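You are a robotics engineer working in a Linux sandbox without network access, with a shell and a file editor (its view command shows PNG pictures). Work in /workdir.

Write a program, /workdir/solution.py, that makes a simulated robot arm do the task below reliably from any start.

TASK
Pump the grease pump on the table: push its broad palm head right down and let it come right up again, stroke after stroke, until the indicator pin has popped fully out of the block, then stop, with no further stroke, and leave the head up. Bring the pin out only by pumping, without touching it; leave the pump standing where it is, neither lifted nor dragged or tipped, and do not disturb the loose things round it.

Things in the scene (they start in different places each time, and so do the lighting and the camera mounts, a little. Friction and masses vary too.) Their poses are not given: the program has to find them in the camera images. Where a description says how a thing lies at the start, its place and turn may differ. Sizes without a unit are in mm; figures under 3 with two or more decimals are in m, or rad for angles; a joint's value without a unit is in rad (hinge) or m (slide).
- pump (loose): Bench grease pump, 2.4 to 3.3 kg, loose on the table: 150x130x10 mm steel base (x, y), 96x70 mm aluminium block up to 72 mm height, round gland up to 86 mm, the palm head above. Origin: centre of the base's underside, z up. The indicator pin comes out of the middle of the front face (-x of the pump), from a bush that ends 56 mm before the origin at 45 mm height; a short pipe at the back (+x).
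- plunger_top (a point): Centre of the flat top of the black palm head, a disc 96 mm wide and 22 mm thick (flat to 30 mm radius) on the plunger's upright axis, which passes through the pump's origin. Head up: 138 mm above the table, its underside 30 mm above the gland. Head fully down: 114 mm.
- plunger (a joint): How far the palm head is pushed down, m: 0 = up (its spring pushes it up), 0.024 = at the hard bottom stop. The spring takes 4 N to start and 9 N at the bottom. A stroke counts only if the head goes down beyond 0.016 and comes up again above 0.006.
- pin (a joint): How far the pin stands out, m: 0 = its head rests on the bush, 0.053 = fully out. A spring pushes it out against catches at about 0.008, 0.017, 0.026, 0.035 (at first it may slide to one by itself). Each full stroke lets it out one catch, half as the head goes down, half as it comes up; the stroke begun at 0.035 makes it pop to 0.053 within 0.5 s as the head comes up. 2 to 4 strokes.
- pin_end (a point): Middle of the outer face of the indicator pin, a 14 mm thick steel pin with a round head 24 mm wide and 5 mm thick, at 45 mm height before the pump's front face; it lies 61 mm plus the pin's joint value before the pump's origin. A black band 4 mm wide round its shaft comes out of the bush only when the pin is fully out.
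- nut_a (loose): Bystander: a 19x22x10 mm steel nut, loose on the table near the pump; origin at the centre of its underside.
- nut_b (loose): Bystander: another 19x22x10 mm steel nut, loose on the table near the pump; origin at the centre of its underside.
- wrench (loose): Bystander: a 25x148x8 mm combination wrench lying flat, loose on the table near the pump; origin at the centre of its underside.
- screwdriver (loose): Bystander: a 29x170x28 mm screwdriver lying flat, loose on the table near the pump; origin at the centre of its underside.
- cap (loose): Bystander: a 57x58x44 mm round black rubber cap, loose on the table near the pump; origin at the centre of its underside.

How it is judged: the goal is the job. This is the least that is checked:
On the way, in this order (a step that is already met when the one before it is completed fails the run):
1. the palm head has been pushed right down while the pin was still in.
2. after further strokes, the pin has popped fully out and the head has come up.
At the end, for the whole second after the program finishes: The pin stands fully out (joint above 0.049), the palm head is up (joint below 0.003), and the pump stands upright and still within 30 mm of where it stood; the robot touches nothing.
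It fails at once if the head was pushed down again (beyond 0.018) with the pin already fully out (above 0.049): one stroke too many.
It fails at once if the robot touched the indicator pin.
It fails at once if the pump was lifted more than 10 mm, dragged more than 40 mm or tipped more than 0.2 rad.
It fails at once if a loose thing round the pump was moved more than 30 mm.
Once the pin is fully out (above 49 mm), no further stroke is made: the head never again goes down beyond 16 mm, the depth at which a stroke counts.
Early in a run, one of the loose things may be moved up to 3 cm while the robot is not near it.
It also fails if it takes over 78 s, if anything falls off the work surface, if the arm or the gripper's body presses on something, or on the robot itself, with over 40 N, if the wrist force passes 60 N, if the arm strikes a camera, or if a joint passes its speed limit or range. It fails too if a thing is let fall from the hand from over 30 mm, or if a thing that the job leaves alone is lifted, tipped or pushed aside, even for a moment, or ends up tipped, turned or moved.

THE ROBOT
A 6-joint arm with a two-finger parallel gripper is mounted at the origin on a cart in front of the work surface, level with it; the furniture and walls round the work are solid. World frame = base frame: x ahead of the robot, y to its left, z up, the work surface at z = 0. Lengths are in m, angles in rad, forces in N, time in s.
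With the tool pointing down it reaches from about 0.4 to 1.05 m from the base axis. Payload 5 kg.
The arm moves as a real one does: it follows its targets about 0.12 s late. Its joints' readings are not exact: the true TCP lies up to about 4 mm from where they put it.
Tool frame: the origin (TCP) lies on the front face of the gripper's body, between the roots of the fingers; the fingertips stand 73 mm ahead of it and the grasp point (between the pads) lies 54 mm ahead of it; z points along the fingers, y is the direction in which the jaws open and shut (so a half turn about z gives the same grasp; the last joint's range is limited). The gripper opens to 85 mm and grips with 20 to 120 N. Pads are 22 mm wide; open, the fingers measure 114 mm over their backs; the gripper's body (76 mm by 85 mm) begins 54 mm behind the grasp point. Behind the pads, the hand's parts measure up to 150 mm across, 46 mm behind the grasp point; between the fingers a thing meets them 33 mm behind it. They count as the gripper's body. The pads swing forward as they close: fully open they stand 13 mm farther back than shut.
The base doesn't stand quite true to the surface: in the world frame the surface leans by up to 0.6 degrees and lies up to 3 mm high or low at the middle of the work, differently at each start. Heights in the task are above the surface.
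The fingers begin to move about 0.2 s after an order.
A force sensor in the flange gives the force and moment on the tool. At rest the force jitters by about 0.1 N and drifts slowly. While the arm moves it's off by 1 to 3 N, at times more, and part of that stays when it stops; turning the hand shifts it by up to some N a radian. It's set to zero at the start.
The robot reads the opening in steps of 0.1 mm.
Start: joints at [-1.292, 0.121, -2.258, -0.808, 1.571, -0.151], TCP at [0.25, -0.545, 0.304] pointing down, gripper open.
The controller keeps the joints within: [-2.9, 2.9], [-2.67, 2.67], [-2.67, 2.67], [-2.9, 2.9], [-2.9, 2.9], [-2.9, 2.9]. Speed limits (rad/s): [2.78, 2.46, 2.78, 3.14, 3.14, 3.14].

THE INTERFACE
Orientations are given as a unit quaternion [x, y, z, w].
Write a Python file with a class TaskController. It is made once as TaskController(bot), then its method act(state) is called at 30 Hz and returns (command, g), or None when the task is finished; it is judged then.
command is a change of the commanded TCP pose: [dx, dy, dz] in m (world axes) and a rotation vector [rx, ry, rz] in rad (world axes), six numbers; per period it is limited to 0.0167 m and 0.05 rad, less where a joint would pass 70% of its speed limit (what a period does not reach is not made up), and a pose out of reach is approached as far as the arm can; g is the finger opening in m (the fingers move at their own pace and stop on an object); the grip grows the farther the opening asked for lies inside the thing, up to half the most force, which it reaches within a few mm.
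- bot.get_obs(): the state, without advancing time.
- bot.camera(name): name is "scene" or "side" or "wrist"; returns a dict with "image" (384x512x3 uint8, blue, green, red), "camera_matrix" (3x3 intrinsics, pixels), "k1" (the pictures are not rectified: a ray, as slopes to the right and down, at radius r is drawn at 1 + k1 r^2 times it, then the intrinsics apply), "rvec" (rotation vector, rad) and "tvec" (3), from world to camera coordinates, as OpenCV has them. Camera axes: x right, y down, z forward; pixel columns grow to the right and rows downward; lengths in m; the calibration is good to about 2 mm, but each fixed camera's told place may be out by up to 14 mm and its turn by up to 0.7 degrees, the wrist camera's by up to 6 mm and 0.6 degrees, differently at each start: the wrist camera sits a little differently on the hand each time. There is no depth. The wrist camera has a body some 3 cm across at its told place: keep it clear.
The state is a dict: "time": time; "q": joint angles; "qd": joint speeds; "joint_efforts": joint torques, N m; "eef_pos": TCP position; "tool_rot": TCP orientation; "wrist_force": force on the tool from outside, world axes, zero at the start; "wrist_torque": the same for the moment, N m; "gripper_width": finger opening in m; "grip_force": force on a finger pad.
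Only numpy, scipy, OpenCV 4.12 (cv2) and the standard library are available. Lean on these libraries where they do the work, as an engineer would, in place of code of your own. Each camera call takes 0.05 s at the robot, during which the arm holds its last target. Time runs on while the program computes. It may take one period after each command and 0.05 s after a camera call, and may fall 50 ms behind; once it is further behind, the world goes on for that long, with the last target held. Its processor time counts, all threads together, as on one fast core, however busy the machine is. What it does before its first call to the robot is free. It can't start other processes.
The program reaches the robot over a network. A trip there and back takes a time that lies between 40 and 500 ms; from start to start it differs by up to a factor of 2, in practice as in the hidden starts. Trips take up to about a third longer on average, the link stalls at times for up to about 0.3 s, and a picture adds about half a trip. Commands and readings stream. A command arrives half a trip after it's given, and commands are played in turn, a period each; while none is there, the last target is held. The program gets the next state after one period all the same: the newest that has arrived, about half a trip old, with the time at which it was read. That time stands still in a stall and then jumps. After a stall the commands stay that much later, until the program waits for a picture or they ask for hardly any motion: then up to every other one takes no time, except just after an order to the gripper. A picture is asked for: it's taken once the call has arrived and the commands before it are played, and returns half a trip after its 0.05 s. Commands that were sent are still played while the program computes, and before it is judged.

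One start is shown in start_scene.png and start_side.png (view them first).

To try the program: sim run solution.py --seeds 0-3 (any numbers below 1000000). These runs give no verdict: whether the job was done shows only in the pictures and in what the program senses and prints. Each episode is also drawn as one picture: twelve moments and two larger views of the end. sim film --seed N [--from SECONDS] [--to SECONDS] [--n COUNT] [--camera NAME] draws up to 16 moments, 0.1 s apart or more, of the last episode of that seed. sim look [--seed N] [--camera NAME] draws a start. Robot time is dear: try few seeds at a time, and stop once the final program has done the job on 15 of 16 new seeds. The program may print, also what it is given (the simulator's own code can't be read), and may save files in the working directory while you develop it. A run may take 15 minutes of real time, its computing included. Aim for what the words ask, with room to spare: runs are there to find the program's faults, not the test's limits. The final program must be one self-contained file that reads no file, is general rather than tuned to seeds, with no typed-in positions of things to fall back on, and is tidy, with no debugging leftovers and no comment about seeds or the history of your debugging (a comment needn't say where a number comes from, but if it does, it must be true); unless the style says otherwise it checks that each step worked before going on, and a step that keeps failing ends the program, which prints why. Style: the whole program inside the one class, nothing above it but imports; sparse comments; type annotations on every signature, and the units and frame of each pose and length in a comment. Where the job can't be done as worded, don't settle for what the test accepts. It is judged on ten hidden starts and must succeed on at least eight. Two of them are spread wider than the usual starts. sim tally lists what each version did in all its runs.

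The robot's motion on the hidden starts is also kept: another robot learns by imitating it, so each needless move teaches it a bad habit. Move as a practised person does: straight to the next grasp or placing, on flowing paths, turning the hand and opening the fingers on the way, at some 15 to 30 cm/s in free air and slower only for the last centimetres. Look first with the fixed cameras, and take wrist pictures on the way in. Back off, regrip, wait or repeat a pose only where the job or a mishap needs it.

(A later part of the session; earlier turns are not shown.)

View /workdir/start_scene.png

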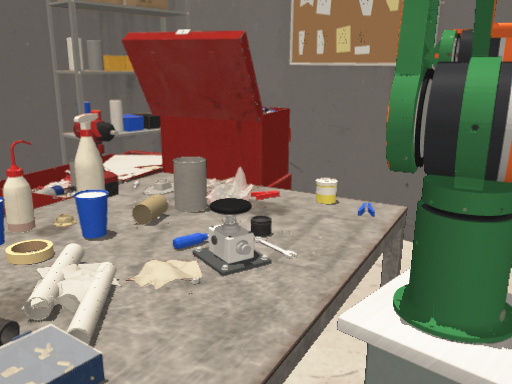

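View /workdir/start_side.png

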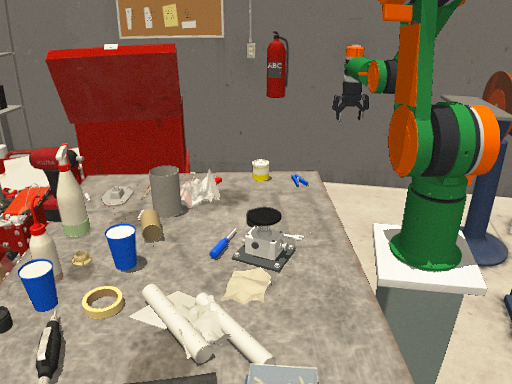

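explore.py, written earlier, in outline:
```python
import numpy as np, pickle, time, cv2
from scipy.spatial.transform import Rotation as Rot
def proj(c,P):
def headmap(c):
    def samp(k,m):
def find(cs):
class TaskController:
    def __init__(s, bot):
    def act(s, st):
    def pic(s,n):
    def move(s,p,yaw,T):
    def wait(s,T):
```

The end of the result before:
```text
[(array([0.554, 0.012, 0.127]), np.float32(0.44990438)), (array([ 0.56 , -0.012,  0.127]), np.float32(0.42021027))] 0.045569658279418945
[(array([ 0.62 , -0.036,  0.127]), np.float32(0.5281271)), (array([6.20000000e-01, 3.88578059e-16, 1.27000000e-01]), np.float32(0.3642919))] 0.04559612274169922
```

```bash
cd /workdir; sim run explore.py --seeds 0; cat > show.py <<'E'
import pickle,glob,sys,cv2,numpy as np
f=sorted(glob.glob('data/e_*'))[int(sys.argv[1])]
log,pics=pickle.load(open(f,'rb'))
ims=[c['image'] for n,c,s in pics if n=='wrist']
while len(ims)%4: ims.append(ims[0]*0)
cv2.imwrite('/tmp/w.png',np.vstack([np.hstack(ims[i:i+4]) for i in range(0,len(ims),4)]))
for s,p in log[110:260]: print('%.3f'%s['time'],np.round(s['eef_pos']*1000,1),'%.1f'%(p[2]*1000),np.round(s['wrist_force'],1),s['gripper_width'])
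E
python3 show.py -1
```

```text
seed 0: stopped at 9.31 s: the force at the wrist passed 60 N (9.31 s)
  peaks (forces smoothed over 0.04 s; joint_speed as a share of its limit): {'wrist_N': 60.57, 'joint_speed': 0.23}
  printed:
    [(array([ 0.62 , -0.036,  0.127]), np.float32(0.5281271)), (array([6.20000000e-01, 3.88578059e-16, 1.27000000e-01]), np.float32(0.3642919))]
seed 0 drawn, picture: /workdir/pics/film_3_0.png
1 run
Traceback (most recent call last):
  File "/workdir/show.py", line 2, in <module>
    f=sorted(glob.glob('data/e_*'))[int(sys.argv[1])]
      ~~~~~~~~~~~~~~~~~~~~~~~~~~~~~^^^^^^^^^^^^^^^^^^
IndexError: list index out of range
```

View /workdir/pics/film_3_0.png

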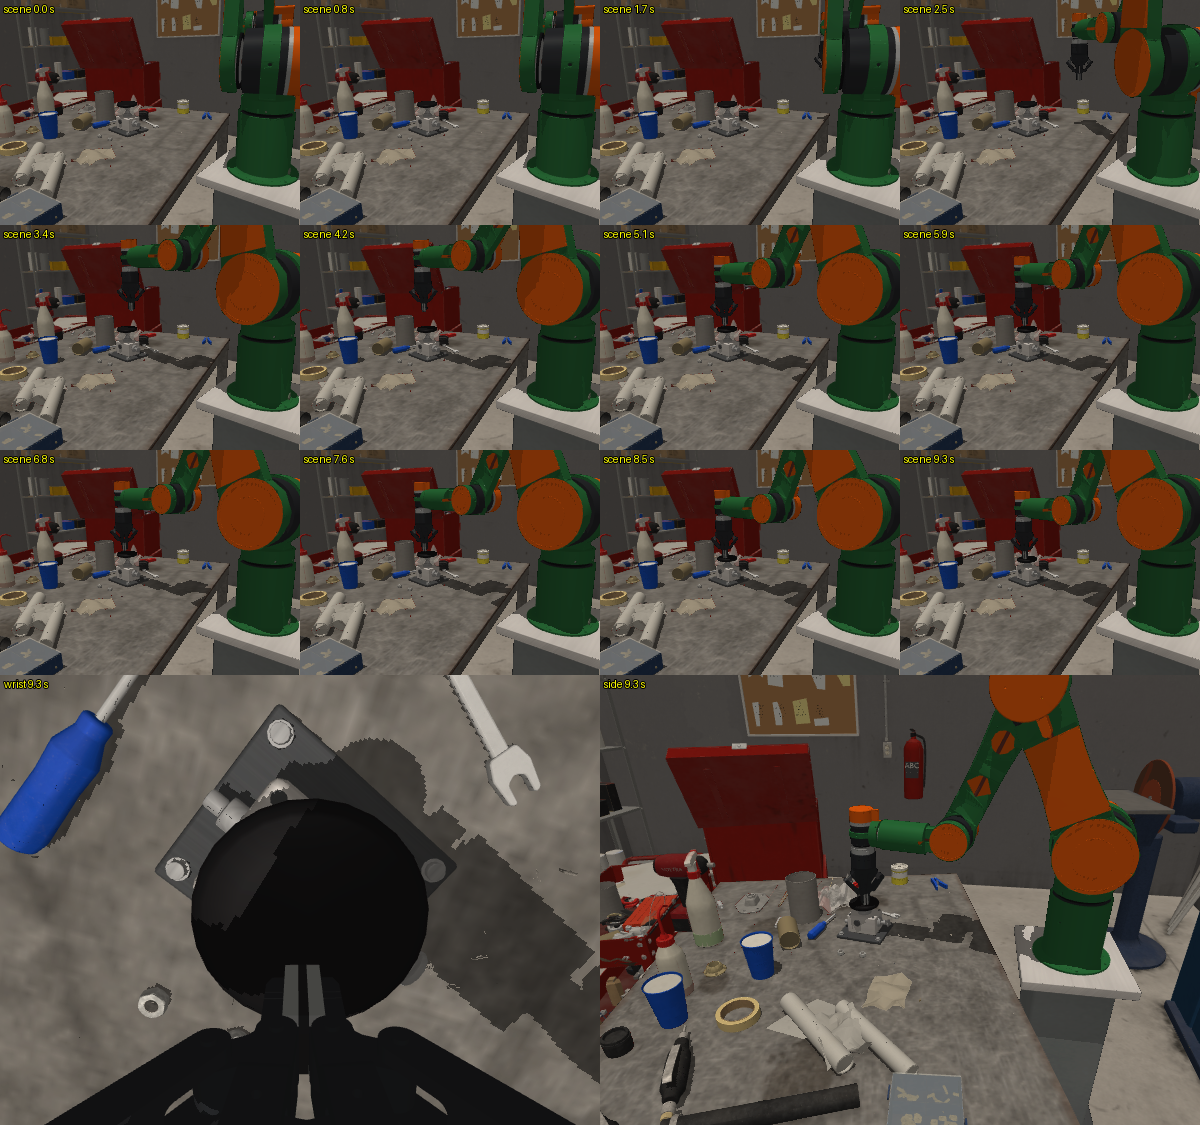

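```bash
cd /workdir; python3 - <<'E'
s=open('explore.py').read()
i=s.index("        yaws=[")
s=s[:i]+'''        zb=None
        for y in [-1.0,0,1,2.0]:
            yield from s.move(np.r_[h[:2],.225],y,1.1); yield from s.wait(.2); s.pic('wrist')
            if zb is None:
                yield from s.move(np.r_[h[:2],.195],y,1.0)
                for i in range(200):
                    if s.st['wrist_force'][2]>14: break
                    s.p=s.p+[0,0,-.0001]; yield np.array([0,0,-.0001,0,0,0])
                zb=s.st['eef_pos'][2]
            else: yield from s.move(np.r_[h[:2],zb+.0005],y,.7)
            yield from s.wait(.3)
            yield from s.move(np.r_[h[:2],.225],y,.6); yield from s.wait(.1); s.pic('wrist')
        s.pic('scene');s.pic('side')
'''
open('explore.py','w').write(s)
E
sed -i 's/log\[110:260\]/log[165:350]/' show.py
sim run explore.py --seeds 0; python3 show.py -1
```

```text
seed 0: ran (25.38 s)
  peaks (forces smoothed over 0.04 s; joint_speed as a share of its limit): {'wrist_N': 57.6, 'joint_speed': 0.43}
  printed:
    [(array([ 0.62 , -0.036,  0.127]), np.float32(0.5281271)), (array([6.20000000e-01, 3.88578059e-16, 1.27000000e-01]), np.float32(0.3642919))]
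seed 0 drawn, picture: /workdir/pics/film_4_0.png
1 run
6.650 [620.1 -12.3 225.6] 225.0 [-0.7  0.3 -0.5] 0.0
6.683 [620.1 -12.3 225.6] 225.0 [-0.4  0.2 -0.4] 0.0
6.717 [620.1 -12.3 225.6] 225.0 [-0.8  0.2 -0.4] 0.0
6.742 [620.1 -12.3 225.6] 225.0 [-0.7  0.4 -0.4] 0.0
6.792 [620.1 -12.3 225.6] 225.0 [-0.5  0.4 -0.4] 0.0
6.808 [620.1 -12.3 225.6] 225.0 [-0.5  0.2 -0.4] 0.0
6.850 [620.1 -12.3 225.6] 225.0 [-0.5  0.3 -0.2] 0.0
7.192 [620.1 -12.3 225.6] 224.9 [-0.5  0.4 -0.3] 0.0
7.225 [620.1 -12.3 225.6] 224.6 [-0.7  0.4 -0.3] 0.0
7.258 [620.1 -12.3 225.6] 224.2 [-0.8  0.3 -0.3] 0.0
7.292 [620.1 -12.3 225.6] 223.5 [-0.8  0.6 -0.5] 0.0
7.317 [620.1 -12.3 225.6] 222.8 [-0.7  0.3 -0.4] 0.0
7.350 [620.1 -12.3 225.6] 221.9 [-0.5  0.6 -0.2] 0.0
7.392 [620.1 -12.3 225.6] 220.9 [-0.6  0.3 -0.3] 0.0
7.425 [620.1 -12.3 225.6] 219.7 [-0.8  0.4 -0.6] 0.0
7.458 [620.1 -12.3 225.6] 218.5 [-0.7  0.4 -0.3] 0.0
7.483 [620.2 -12.3 225.6] 217.2 [-0.4  0.4 -0.4] 0.0
7.525 [620.3 -12.3 225.5] 215.9 [-0.4  0.6 -0.2] 0.0
7.558 [620.4 -12.3 225.2] 214.4 [-0.4  0.6 -0.1] 0.0
7.592 [620.6 -12.3 224.8] 213.0 [-0.4  0.5 -0.1] 0.0
7.617 [620.6 -12.4 224.3] 211.5 [-0.5  0.5 -0.1] 0.0
7.658 [620.6 -12.3 223.1] 210.0 [-0.7  0.4  0.1] 0.0
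7.700 [620.6 -12.3 221.6] 208.5 [-0.8  0.6 -0.3] 0.0
7.725 [620.5 -12.3 220.5] 207.0 [-1.2  0.7 -0.5] 0.0
7.758 [620.3 -12.3 219. ] 205.6 [-0.8  0.7  0.5] 0.0
7.792 [620.2 -12.3 217.3] 204.1 [-0.7  0.9  0.1] 0.0
7.825 [620.1 -12.2 215.6] 202.8 [-0.8  0.4 -0.2] 0.0
7.858 [620.  -12.2 214. ] 201.5 [-0.1  0.2  0.8] 0.0
7.892 [619.9 -12.2 212.4] 200.3 [-0.4  0.7  0.4] 0.0
7.925 [619.9 -12.2 210.9] 199.1 [-1.8  1.4  5.4] 0.0
7.958 [619.9 -12.2 209.6] 198.1 [-4.7  1.4  5.4] 0.0
7.992 [620.  -12.2 208.2] 197.2 [-7.1  1.5  6. ] 0.0
8.025 [620.  -12.2 206.8] 196.5 [-6.5  2.4  5.9] 0.0
8.058 [620.  -12.2 205.4] 195.8 [-5.7  2.8  6.2] 0.0
8.092 [620.  -12.2 204. ] 195.4 [-5.8  3.1  7.1] 0.0
8.133 [620.  -12.2 202.3] 195.1 [-5.9  2.6  6.9] 0.0
8.158 [620.  -12.2 201.3] 195.0 [-5.9  2.7  7.1] 0.0
8.183 [620.  -12.2 200.4] 194.9 [-5.5  3.1  7.4] 0.0
8.225 [619.9 -12.2 198.9] 194.8 [-5.6  3.2  8.2] 0.0
8.250 [619.9 -12.2 198.1] 194.7 [-4.9  2.5  7.6] 0.0
8.292 [619.9 -12.2 196.8] 194.6 [-2.9  2.7  5.9] 0.0
8.325 [619.9 -12.2 196. ] 194.5 [-3.4  2.1  7.9] 0.0
8.358 [619.9 -12.2 195.3] 194.4 [-3.2  2.3  7.7] 0.0
8.392 [619.9 -12.2 194.8] 194.3 [-3.1  2.9  7.9] 0.0
8.425 [619.9 -12.2 194.4] 194.2 [-2.7  2.9  7.2] 0.0
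8.458 [619.9 -12.2 194.3] 194.1 [-2.7  3.2  6.9] 0.0
8.492 [619.9 -12.2 194.2] 194.0 [-3.1  3.1  6.1] 0.0
8.525 [620.  -12.2 194.3] 193.9 [-4.4  3.4  5.6] 0.0
8.558 [620.  -12.2 194.3] 193.8 [-5.1  3.7  5.7] 0.0
8.583 [620.  -12.2 194.3] 193.7 [-5.7  3.9  5.5] 0.0
8.625 [620.  -12.2 194.3] 193.6 [-5.7  3.5  5.5] 0.0
8.650 [619.9 -12.2 194.3] 193.5 [-5.7  3.4  5.7] 0.0
8.683 [620.  -12.2 194.3] 193.4 [-6.   3.7  5.9] 0.0
8.717 [619.9 -12.2 194.2] 193.3 [-6.   3.7  6.6] 0.0
8.758 [619.9 -12.2 194.2] 193.2 [-6.1  4.2  6.9] 0.0
8.792 [620.  -12.2 194.1] 193.1 [-6.5  4.1  7.3] 0.0
8.825 [620.  -12.2 194. ] 193.0 [-6.8  4.2  7.1] 0.0
8.850 [620.  -12.2 193.9] 192.9 [-6.8  4.3  7.4] 0.0
8.883 [620.  -12.2 193.8] 192.8 [-6.7  4.2  7.2] 0.0
8.908 [619.9 -12.2 193.7] 192.7 [-6.7  4.   7.8] 0.0
8.958 [619.9 -12.2 193.5] 192.6 [-6.6  4.   7.7] 0.0
8.992 [619.9 -12.2 193.4] 192.5 [-6.7  4.   7.7] 0.0
9.025 [619.9 -12.2 193.3] 192.4 [-6.9  3.9  7.9] 0.0
9.058 [620.  -12.2 193.2] 192.3 [-7.1  4.   7.5] 0.0
9.092 [620.  -12.2 193.1] 192.2 [-7.3  4.   7.9] 0.0
9.117 [620.  -12.2 193. ] 192.1 [-7.1  3.8  7.4] 0.0
9.150 [620.  -12.2 192.9] 192.0 [-7.1  4.1  7.9] 0.0
9.192 [620.  -12.2 192.8] 191.9 [-7.2  3.8  7.9] 0.0
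9.225 [620.  -12.2 192.7] 191.8 [-7.3  3.9  7.5] 0.0
9.242 [620.  -12.2 192.7] 191.7 [-7.3  4.2  7.8] 0.0
9.292 [620.  -12.2 192.5] 191.6 [-6.9  4.2  7.7] 0.0
9.325 [620.  -12.2 192.4] 191.5 [-7.2  4.4  8.2] 0.0
9.358 [620.  -12.2 192.3] 191.4 [-7.   4.6  7.9] 0.0
9.383 [620.  -12.2 192.2] 191.3 [-7.   4.6  7.9] 0.0
9.425 [620.  -12.2 192.1] 191.2 [-7.3  4.4  8.1] 0.0
9.450 [620.  -12.2 192.1] 191.1 [-7.2  4.4  7.7] 0.0
9.450 [620.  -12.2 192.1] 191.0 [-7.2  4.4  7.7] 0.0
9.525 [620.  -12.2 191.8] 190.9 [-7.   4.4  7.6] 0.0
9.558 [620.  -12.2 191.7] 190.8 [-7.1  4.5  7.8] 0.0
9.592 [620.  -12.2 191.6] 190.7 [-7.2  4.4  8. ] 0.0
9.625 [620.  -12.2 191.5] 190.6 [-7.   4.5  8. ] 0.0
9.658 [620.  -12.2 191.4] 190.5 [-7.2  4.   8.1] 0.0
9.692 [620.  -12.2 191.3] 190.4 [-7.   4.3  7.8] 0.0
9.725 [620.  -12.2 191.3] 190.3 [-7.2  4.1  7.7] 0.0
9.758 [620.  -12.2 191.2] 190.2 [-7.3  4.   8.1] 0.0
9.792 [620.  -12.2 191.1] 190.1 [-7.6  4.3  7.8] 0.0
9.808 [620.  -12.2 191.1] 190.0 [-7.6  4.1  8.1] 0.0
9.850 [620.  -12.2 191. ] 189.9 [-7.4  4.4  8.3] 0.0
9.892 [620.  -12.2 190.9] 189.8 [-8.   4.1  8.2] 0.0
9.925 [620.  -12.2 190.7] 189.7 [-7.5  4.4  8.4] 0.0
9.958 [620.  -12.2 190.6] 189.6 [-7.7  4.1  8.3] 0.0
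9.975 [620.  -12.2 190.6] 189.5 [-8.   4.2  8.5] 0.0
10.025 [620.  -12.2 190.4] 189.4 [-7.9  4.5  7.8] 0.0
10.058 [620.  -12.2 190.3] 189.3 [-7.5  4.8  8.4] 0.0
10.083 [620.  -12.2 190.3] 189.2 [-7.6  4.8  8.3] 0.0
10.125 [620.  -12.2 190.1] 189.1 [-7.5  5.   8.2] 0.0
10.158 [620.  -12.2 190. ] 189.0 [-7.6  5.   8.7] 0.0
10.192 [620.  -12.2 189.9] 188.9 [-7.4  5.   8.6] 0.0
10.225 [620.  -12.2 189.8] 188.8 [-7.9  4.9  8.8] 0.0
10.267 [620.  -12.2 189.7] 188.7 [-7.7  4.4  8.3] 0.0
10.292 [620.  -12.2 189.6] 188.6 [-7.6  3.7  8.4] 0.0
10.325 [620.  -12.2 189.5] 188.5 [-7.6  3.8  8.8] 0.0
10.358 [620.  -12.2 189.4] 188.4 [-7.6  3.3  8.5] 0.0
10.392 [620.  -12.2 189.3] 188.3 [-7.8  3.8  8.4] 0.0
10.417 [620.  -12.2 189.3] 188.2 [-7.8  3.7  8.7] 0.0
10.458 [620.  -12.2 189.1] 188.1 [-7.7  3.9  8.8] 0.0
10.492 [620.  -12.2 189. ] 188.0 [-7.8  3.8  8.4] 0.0
10.525 [620.  -12.2 188.9] 187.9 [-7.8  3.9  8.4] 0.0
10.550 [620.  -12.2 188.9] 187.8 [-7.7  4.1  8.6] 0.0
10.583 [620.  -12.2 188.8] 187.7 [-7.8  4.   8.5] 0.0
10.617 [620.  -12.2 188.7] 187.6 [-7.8  4.   8.9] 0.0
10.658 [620.  -12.2 188.5] 187.5 [-7.4  3.7  8.7] 0.0
10.692 [620.  -12.2 188.4] 187.4 [-7.6  4.1  9.1] 0.0
10.725 [620.  -12.2 188.4] 187.3 [-7.8  3.9  8.8] 0.0
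10.750 [620.  -12.2 188.3] 187.2 [-8.1  4.1  9.1] 0.0
10.792 [620.  -12.2 188.2] 187.1 [-8.2  3.9  9. ] 0.0
10.825 [620.  -12.2 188. ] 187.0 [-7.9  3.9  8.9] 0.0
10.858 [620.  -12.2 187.9] 186.9 [-8.   4.2  9.3] 0.0
10.892 [620.  -12.2 187.9] 186.8 [-7.8  4.1  9.2] 0.0
10.925 [620.  -12.2 187.7] 186.7 [-8.   4.2  8.7] 0.0
10.958 [620.  -12.2 187.7] 186.6 [-7.7  4.4  8.7] 0.0
10.975 [620.  -12.2 187.6] 186.5 [-7.8  4.1  9.1] 0.0
11.025 [620.  -12.2 187.5] 186.4 [-7.9  4.4  9. ] 0.0
11.058 [620.  -12.2 187.4] 186.3 [-7.6  4.1  8.7] 0.0
11.092 [620.  -12.2 187.3] 186.2 [-8.   4.3  9. ] 0.0
11.108 [620.  -12.2 187.2] 186.1 [-8.1  4.2  8.4] 0.0
11.158 [620.  -12.2 187.1] 186.0 [-9.7  4.9 12.8] 0.0
11.192 [620.  -12.2 187.1] 185.9 [-11.5   5.5  15.3] 0.0
11.217 [620.1 -12.2 187.1] 185.9 [-9.7  4.3 14.1] 0.0
11.258 [620.1 -12.2 187. ] 185.9 [-10.9   4.1  16.3] 0.0
11.300 [620.1 -12.2 187. ] 185.9 [-12.7   4.8  19.4] 0.0
11.325 [620.2 -12.2 187. ] 185.9 [-12.7   4.6  20.2] 0.0
11.358 [620.2 -12.2 187. ] 185.9 [-11.5   4.   20.1] 0.0
11.392 [620.2 -12.2 187. ] 185.9 [-12.9   4.4  22. ] 0.0
11.425 [620.3 -12.2 187. ] 185.9 [-14.3   4.8  24.3] 0.0
11.450 [620.3 -12.2 186.9] 185.9 [-13.6   4.6  25.1] 0.0
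11.492 [620.4 -12.2 186.9] 185.9 [-13.    4.3  25.6] 0.0
11.517 [620.4 -12.2 186.9] 186.2 [-13.8   4.5  26.9] 0.0
11.558 [620.4 -12.2 186.9] 187.2 [-14.7   4.7  28.8] 0.0
11.592 [620.4 -12.2 186.9] 188.8 [-14.9   5.   28.9] 0.0
11.625 [620.4 -12.2 186.9] 190.8 [-15.1   4.9  28.7] 0.0
11.650 [620.4 -12.2 186.9] 193.3 [-15.    5.1  28.6] 0.0
11.692 [620.4 -12.2 186.9] 196.0 [-15.1   4.9  28.7] 0.0
11.725 [620.4 -12.2 186.9] 199.0 [-15.    4.9  28.6] 0.0
11.758 [620.4 -12.2 186.9] 202.2 [-15.    5.   28.6] 0.0
11.792 [620.4 -12.2 186.9] 205.5 [-14.    4.7  27.1] 0.0
11.825 [620.3 -12.2 187. ] 208.7 [-9.1  3.3 23.4] 0.0
11.842 [620.2 -12.2 187. ] 211.9 [-4.1  1.5 17.8] 0.0
11.892 [619.7 -12.2 187.5] 214.9 [ 5.7 -1.2  4.8] -0.0
11.917 [619.5 -12.1 188.2] 217.6 [ 5.3 -0.6  4.8] -0.0
11.950 [619.2 -12.1 189.7] 220.1 [ 4.8 -0.9  3. ] 0.0
11.992 [619.  -12.  192.5] 222.1 [ 3.  -0.6  2.5] 0.0
12.025 [618.9 -12.  195.4] 223.7 [ 2.2 -1.4  1.5] 0.0
12.067 [618.9 -12.  199.8] 224.7 [ 1.7 -0.9  1. ] 0.0
12.083 [618.9 -12.  201.8] 225.0 [ 0.9 -0.6  1. ] 0.0
12.117 [618.9 -12.  205.9] 225.0 [-1.7 -1.1  2.9] 0.0
12.158 [619.  -12.  211.1] 225.0 [-0.9  0.5 -1. ] 0.0
12.192 [619.1 -12.1 215.2] 225.0 [-0.8 -0.3 -0.2] 0.0
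12.550 [620.  -12.2 225. ] 225.0 [-0.8  0.8  0.3] 0.0
12.583 [619.8 -12.2 224.1] 225.0 [-0.5  0.7 -0.3] 0.0
12.617 [619.7 -12.2 223.5] 225.0 [-0.8  0.5  0. ] 0.0
12.650 [619.6 -12.1 223.2] 225.0 [-0.7  0.4 -0.1] 0.0
12.692 [619.6 -12.1 223.2] 225.0 [-0.7  0.3 -0. ] 0.0
12.717 [619.6 -12.1 223.2] 225.0 [-0.9  0.4 -0.4] 0.0
12.750 [619.7 -12.1 223.4] 225.0 [-1.1  0.3  0.2] 0.0
12.783 [619.7 -12.2 223.6] 225.0 [-0.8  0.6  0.1] 0.0
12.817 [619.8 -12.2 223.8] 225.0 [-0.8  0.3 -0.3] 0.0
12.850 [619.8 -12.2 224.1] 225.0 [-1.2  0.2  0.2] 0.0
12.883 [619.9 -12.2 224.4] 225.0 [-1.4  0.5  0.2] 0.0
12.908 [619.9 -12.2 224.6] 225.0 [-1.1 -0.1 -0.3] 0.0
12.950 [620.  -12.2 224.9] 225.0 [-1.1 -0.6  0.3] 0.0
12.975 [620.  -12.2 225. ] 225.0 [-0.4 -0.3  0.3] 0.0
13.017 [620.  -12.2 225.1] 225.0 [-0.7 -0.8 -0.6] 0.0
13.050 [620.  -12.2 225.1] 225.0 [-1.1 -0.2  0.1] 0.0
13.083 [620.  -12.2 225.1] 225.0 [-0.6  0.5  0.4] 0.0
13.117 [620.  -12.2 225.1] 225.0 [-2.5  0.7  0.2] 0.0
13.142 [620.  -12.2 225.1] 225.0 [-1.5 -0.9 -0.1] 0.0
13.183 [620.  -12.2 225.1] 225.0 [-2.2  0.5  0.3] 0.0
13.217 [620.  -12.2 225.1] 225.0 [-2.5 -0.2  0.1] 0.0
13.250 [620.  -12.2 225.1] 225.0 [-2.7  0.2 -0.5] 0.0
13.292 [620.  -12.2 225.1] 225.0 [-2.5 -0.2 -0.9] 0.0
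13.317 [620.  -12.2 225.1] 225.0 [-3.  -0.6  0.1] 0.0
13.350 [620.  -12.2 225.1] 225.0 [-2.1 -0.3  0.2] 0.0
13.367 [620.  -12.2 225.1] 225.0 [-3.   0.1 -0.7] 0.0
13.417 [620.  -12.2 225.1] 225.0 [-3.2  0.5  0. ] 0.0
```

View /tmp/w.png

```bash
cd /workdir; cat > plot.py <<'E'
import pickle,glob,sys,cv2,numpy as np
def plot(log,t0=0,out='/tmp/p.png'):
    t=np.array([s['time'] for s,p in log]); z=np.array([s['eef_pos'][2] for s,p in log]); zc=np.array([p[2] for s,p in log]); F=np.array([s['wrist_force'] for s,p in log])
    im=np.full((900,1800,3),255,np.uint8); X=(t-t0)/(t[-1]-t0)*1800
    for k in range(180,240,5): y=int(450-(k-180)*8); cv2.line(im,(0,y),(1800,y),(220,)*3); cv2.putText(im,str(k),(0,y),0,.4,(0,0,0))
    for k in range(-20,60,10): y=int(780-k*5.5); cv2.line(im,(0,y),(1800,y),(220,)*3); cv2.putText(im,str(k),(0,y),0,.4,(0,0,0))
    for k in range(int(t[-1])+1): x=int((k-t0)/(t[-1]-t0)*1800); cv2.line(im,(x,0),(x,900),(220,)*3); cv2.putText(im,str(k),(x,895),0,.4,(0,0,0))
    for Y,c in [(450-(z-.18)*8000,(0,0,0)),(450-(zc-.18)*8000,(0,0,255)),(780-F[:,2]*5.5,(255,0,0)),(780-F[:,0]*5.5,(0,160,0)),(780-F[:,1]*5.5,(0,160,200))]:
        cv2.polylines(im,[np.c_[X,Y].astype(np.int32)],False,c,1,cv2.LINE_AA)
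    cv2.imwrite(out,im)
if __name__=='__main__':
    log,pics=pickle.load(open(sys.argv[1],'rb'))[:2]; plot(log,float(sys.argv[2]))
E
python3 plot.py $(ls data/e_*|tail -1) 4
```

View /tmp/p.png

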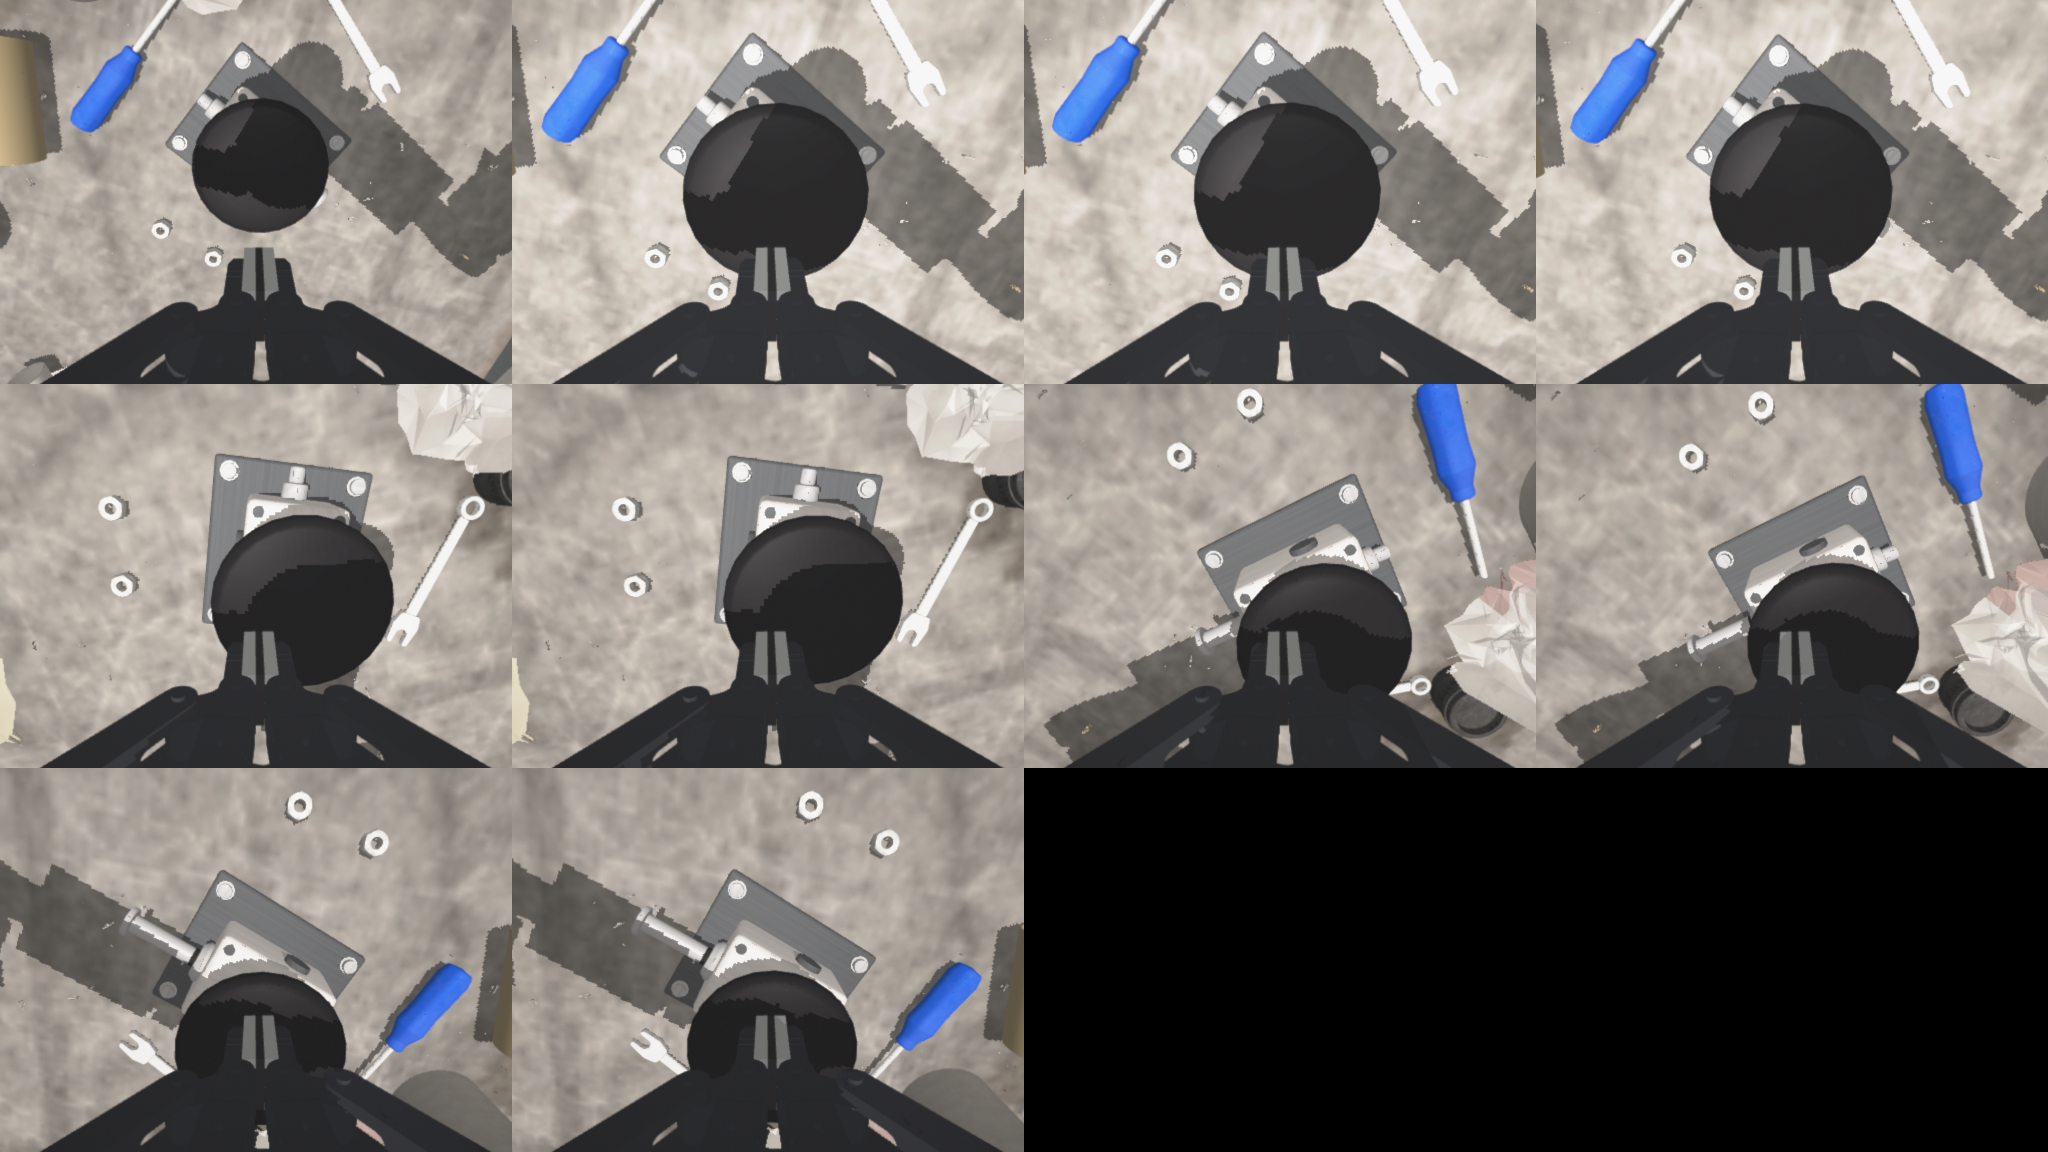

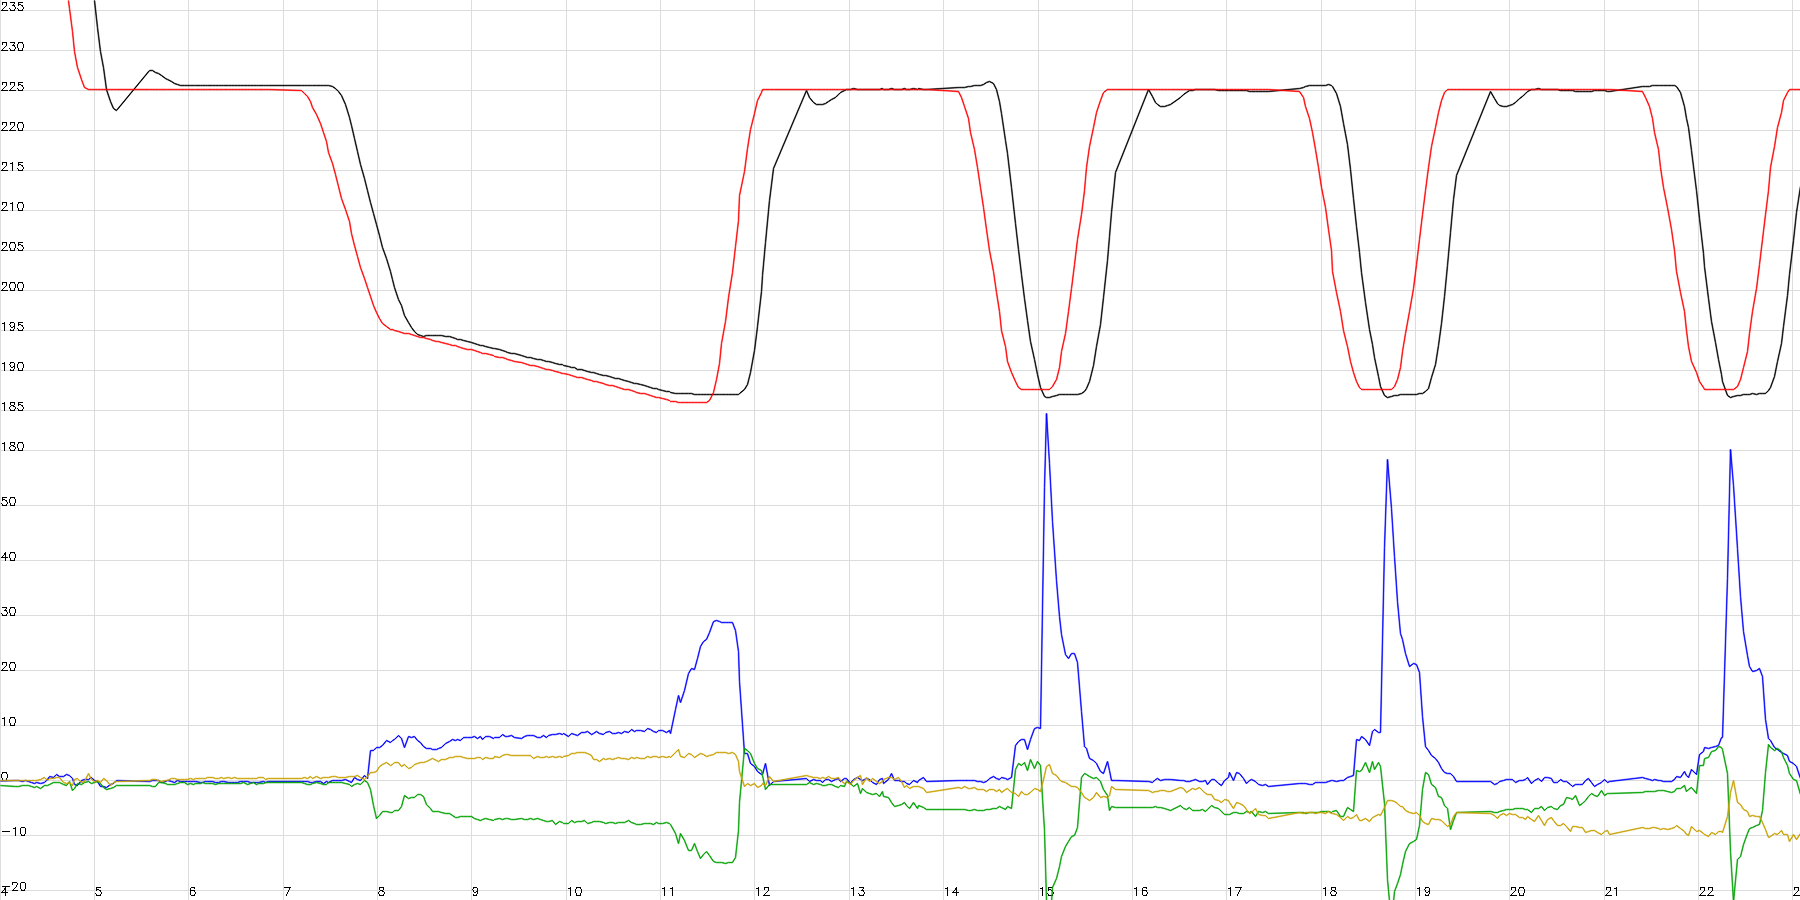

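```bash
cd /workdir; mkdir -p looks; for s in $(seq 0 39); do for c in scene side; do f=$(sim look --seed $s --camera $c | cut -d' ' -f2); mv $f looks/${c}_$s.png; done; done
cat > geo.py <<'E'
import pickle,glob,cv2,numpy as np
from explore import proj
log,pics=pickle.load(open(sorted(glob.glob('data/e_*'))[-1],'rb'))
W=[c for n,c,s in pics if n=='wrist']
def plane(c,z,ctr,yaw,k=4):
    a,b=np.meshgrid(np.arange(-130*k,100*k)/k/1000,np.arange(80*k,-80*k,-1)/k/1000)
    P=np.stack([ctr[0]+a*np.cos(yaw)-b*np.sin(yaw),ctr[1]+a*np.sin(yaw)+b*np.cos(yaw),a*0+z],-1)
    uv=proj(c,P).astype('f4'); im=cv2.remap(c['image'],uv,None,cv2.INTER_CUBIC)
    for x in range(-130,100,10): cv2.line(im,((x+130)*k,0),((x+130)*k,15),(0,0,255)); cv2.putText(im,str(x),((x+130)*k-10,26),0,.3,(0,0,255))
    for y in range(-80,80,10): cv2.line(im,(0,(80-y)*k),(15,(80-y)*k),(0,0,255)); cv2.putText(im,str(y),(16,(80-y)*k),0,.3,(0,0,255))
    return im
def back(c,uv,z):
    R=cv2.Rodrigues(np.array(c['rvec']))[0]; C=-R.T@c['tvec']
    n=cv2.undistortPoints(np.array([[uv]],float),np.array(c['camera_matrix']),np.array([c['k1'],0,0,0]))[0,0]
    d=R.T@np.r_[n,1]; return C+d*(z-C[2])/d[2]
c=W[9]
A,B=back(c,(222.5,102),.01),back(c,(365,187),.01); print(A,B,np.linalg.norm(A-B))
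yaw=np.arctan2(*(B-A)[1::-1]); ctr=(A+B)/2-.065*np.array([-np.sin(yaw),np.cos(yaw),0]); print(yaw,ctr)
cv2.imwrite('/tmp/g.png',np.vstack([np.hstack([plane(W[9],.045,ctr,yaw),plane(W[9],.01,ctr,yaw)]),np.hstack([plane(W[4],.03,ctr,yaw),plane(W[6],.045,ctr,yaw)])]))
E
python3 geo.py
```

View /tmp/g.png

```text
[0.57013337 0.03514853 0.01      ] [0.71402243 0.02026687 0.01      ] 0.14465657998758383
-0.1030580872689058 [ 0.63539098 -0.03694742  0.01      ]
```

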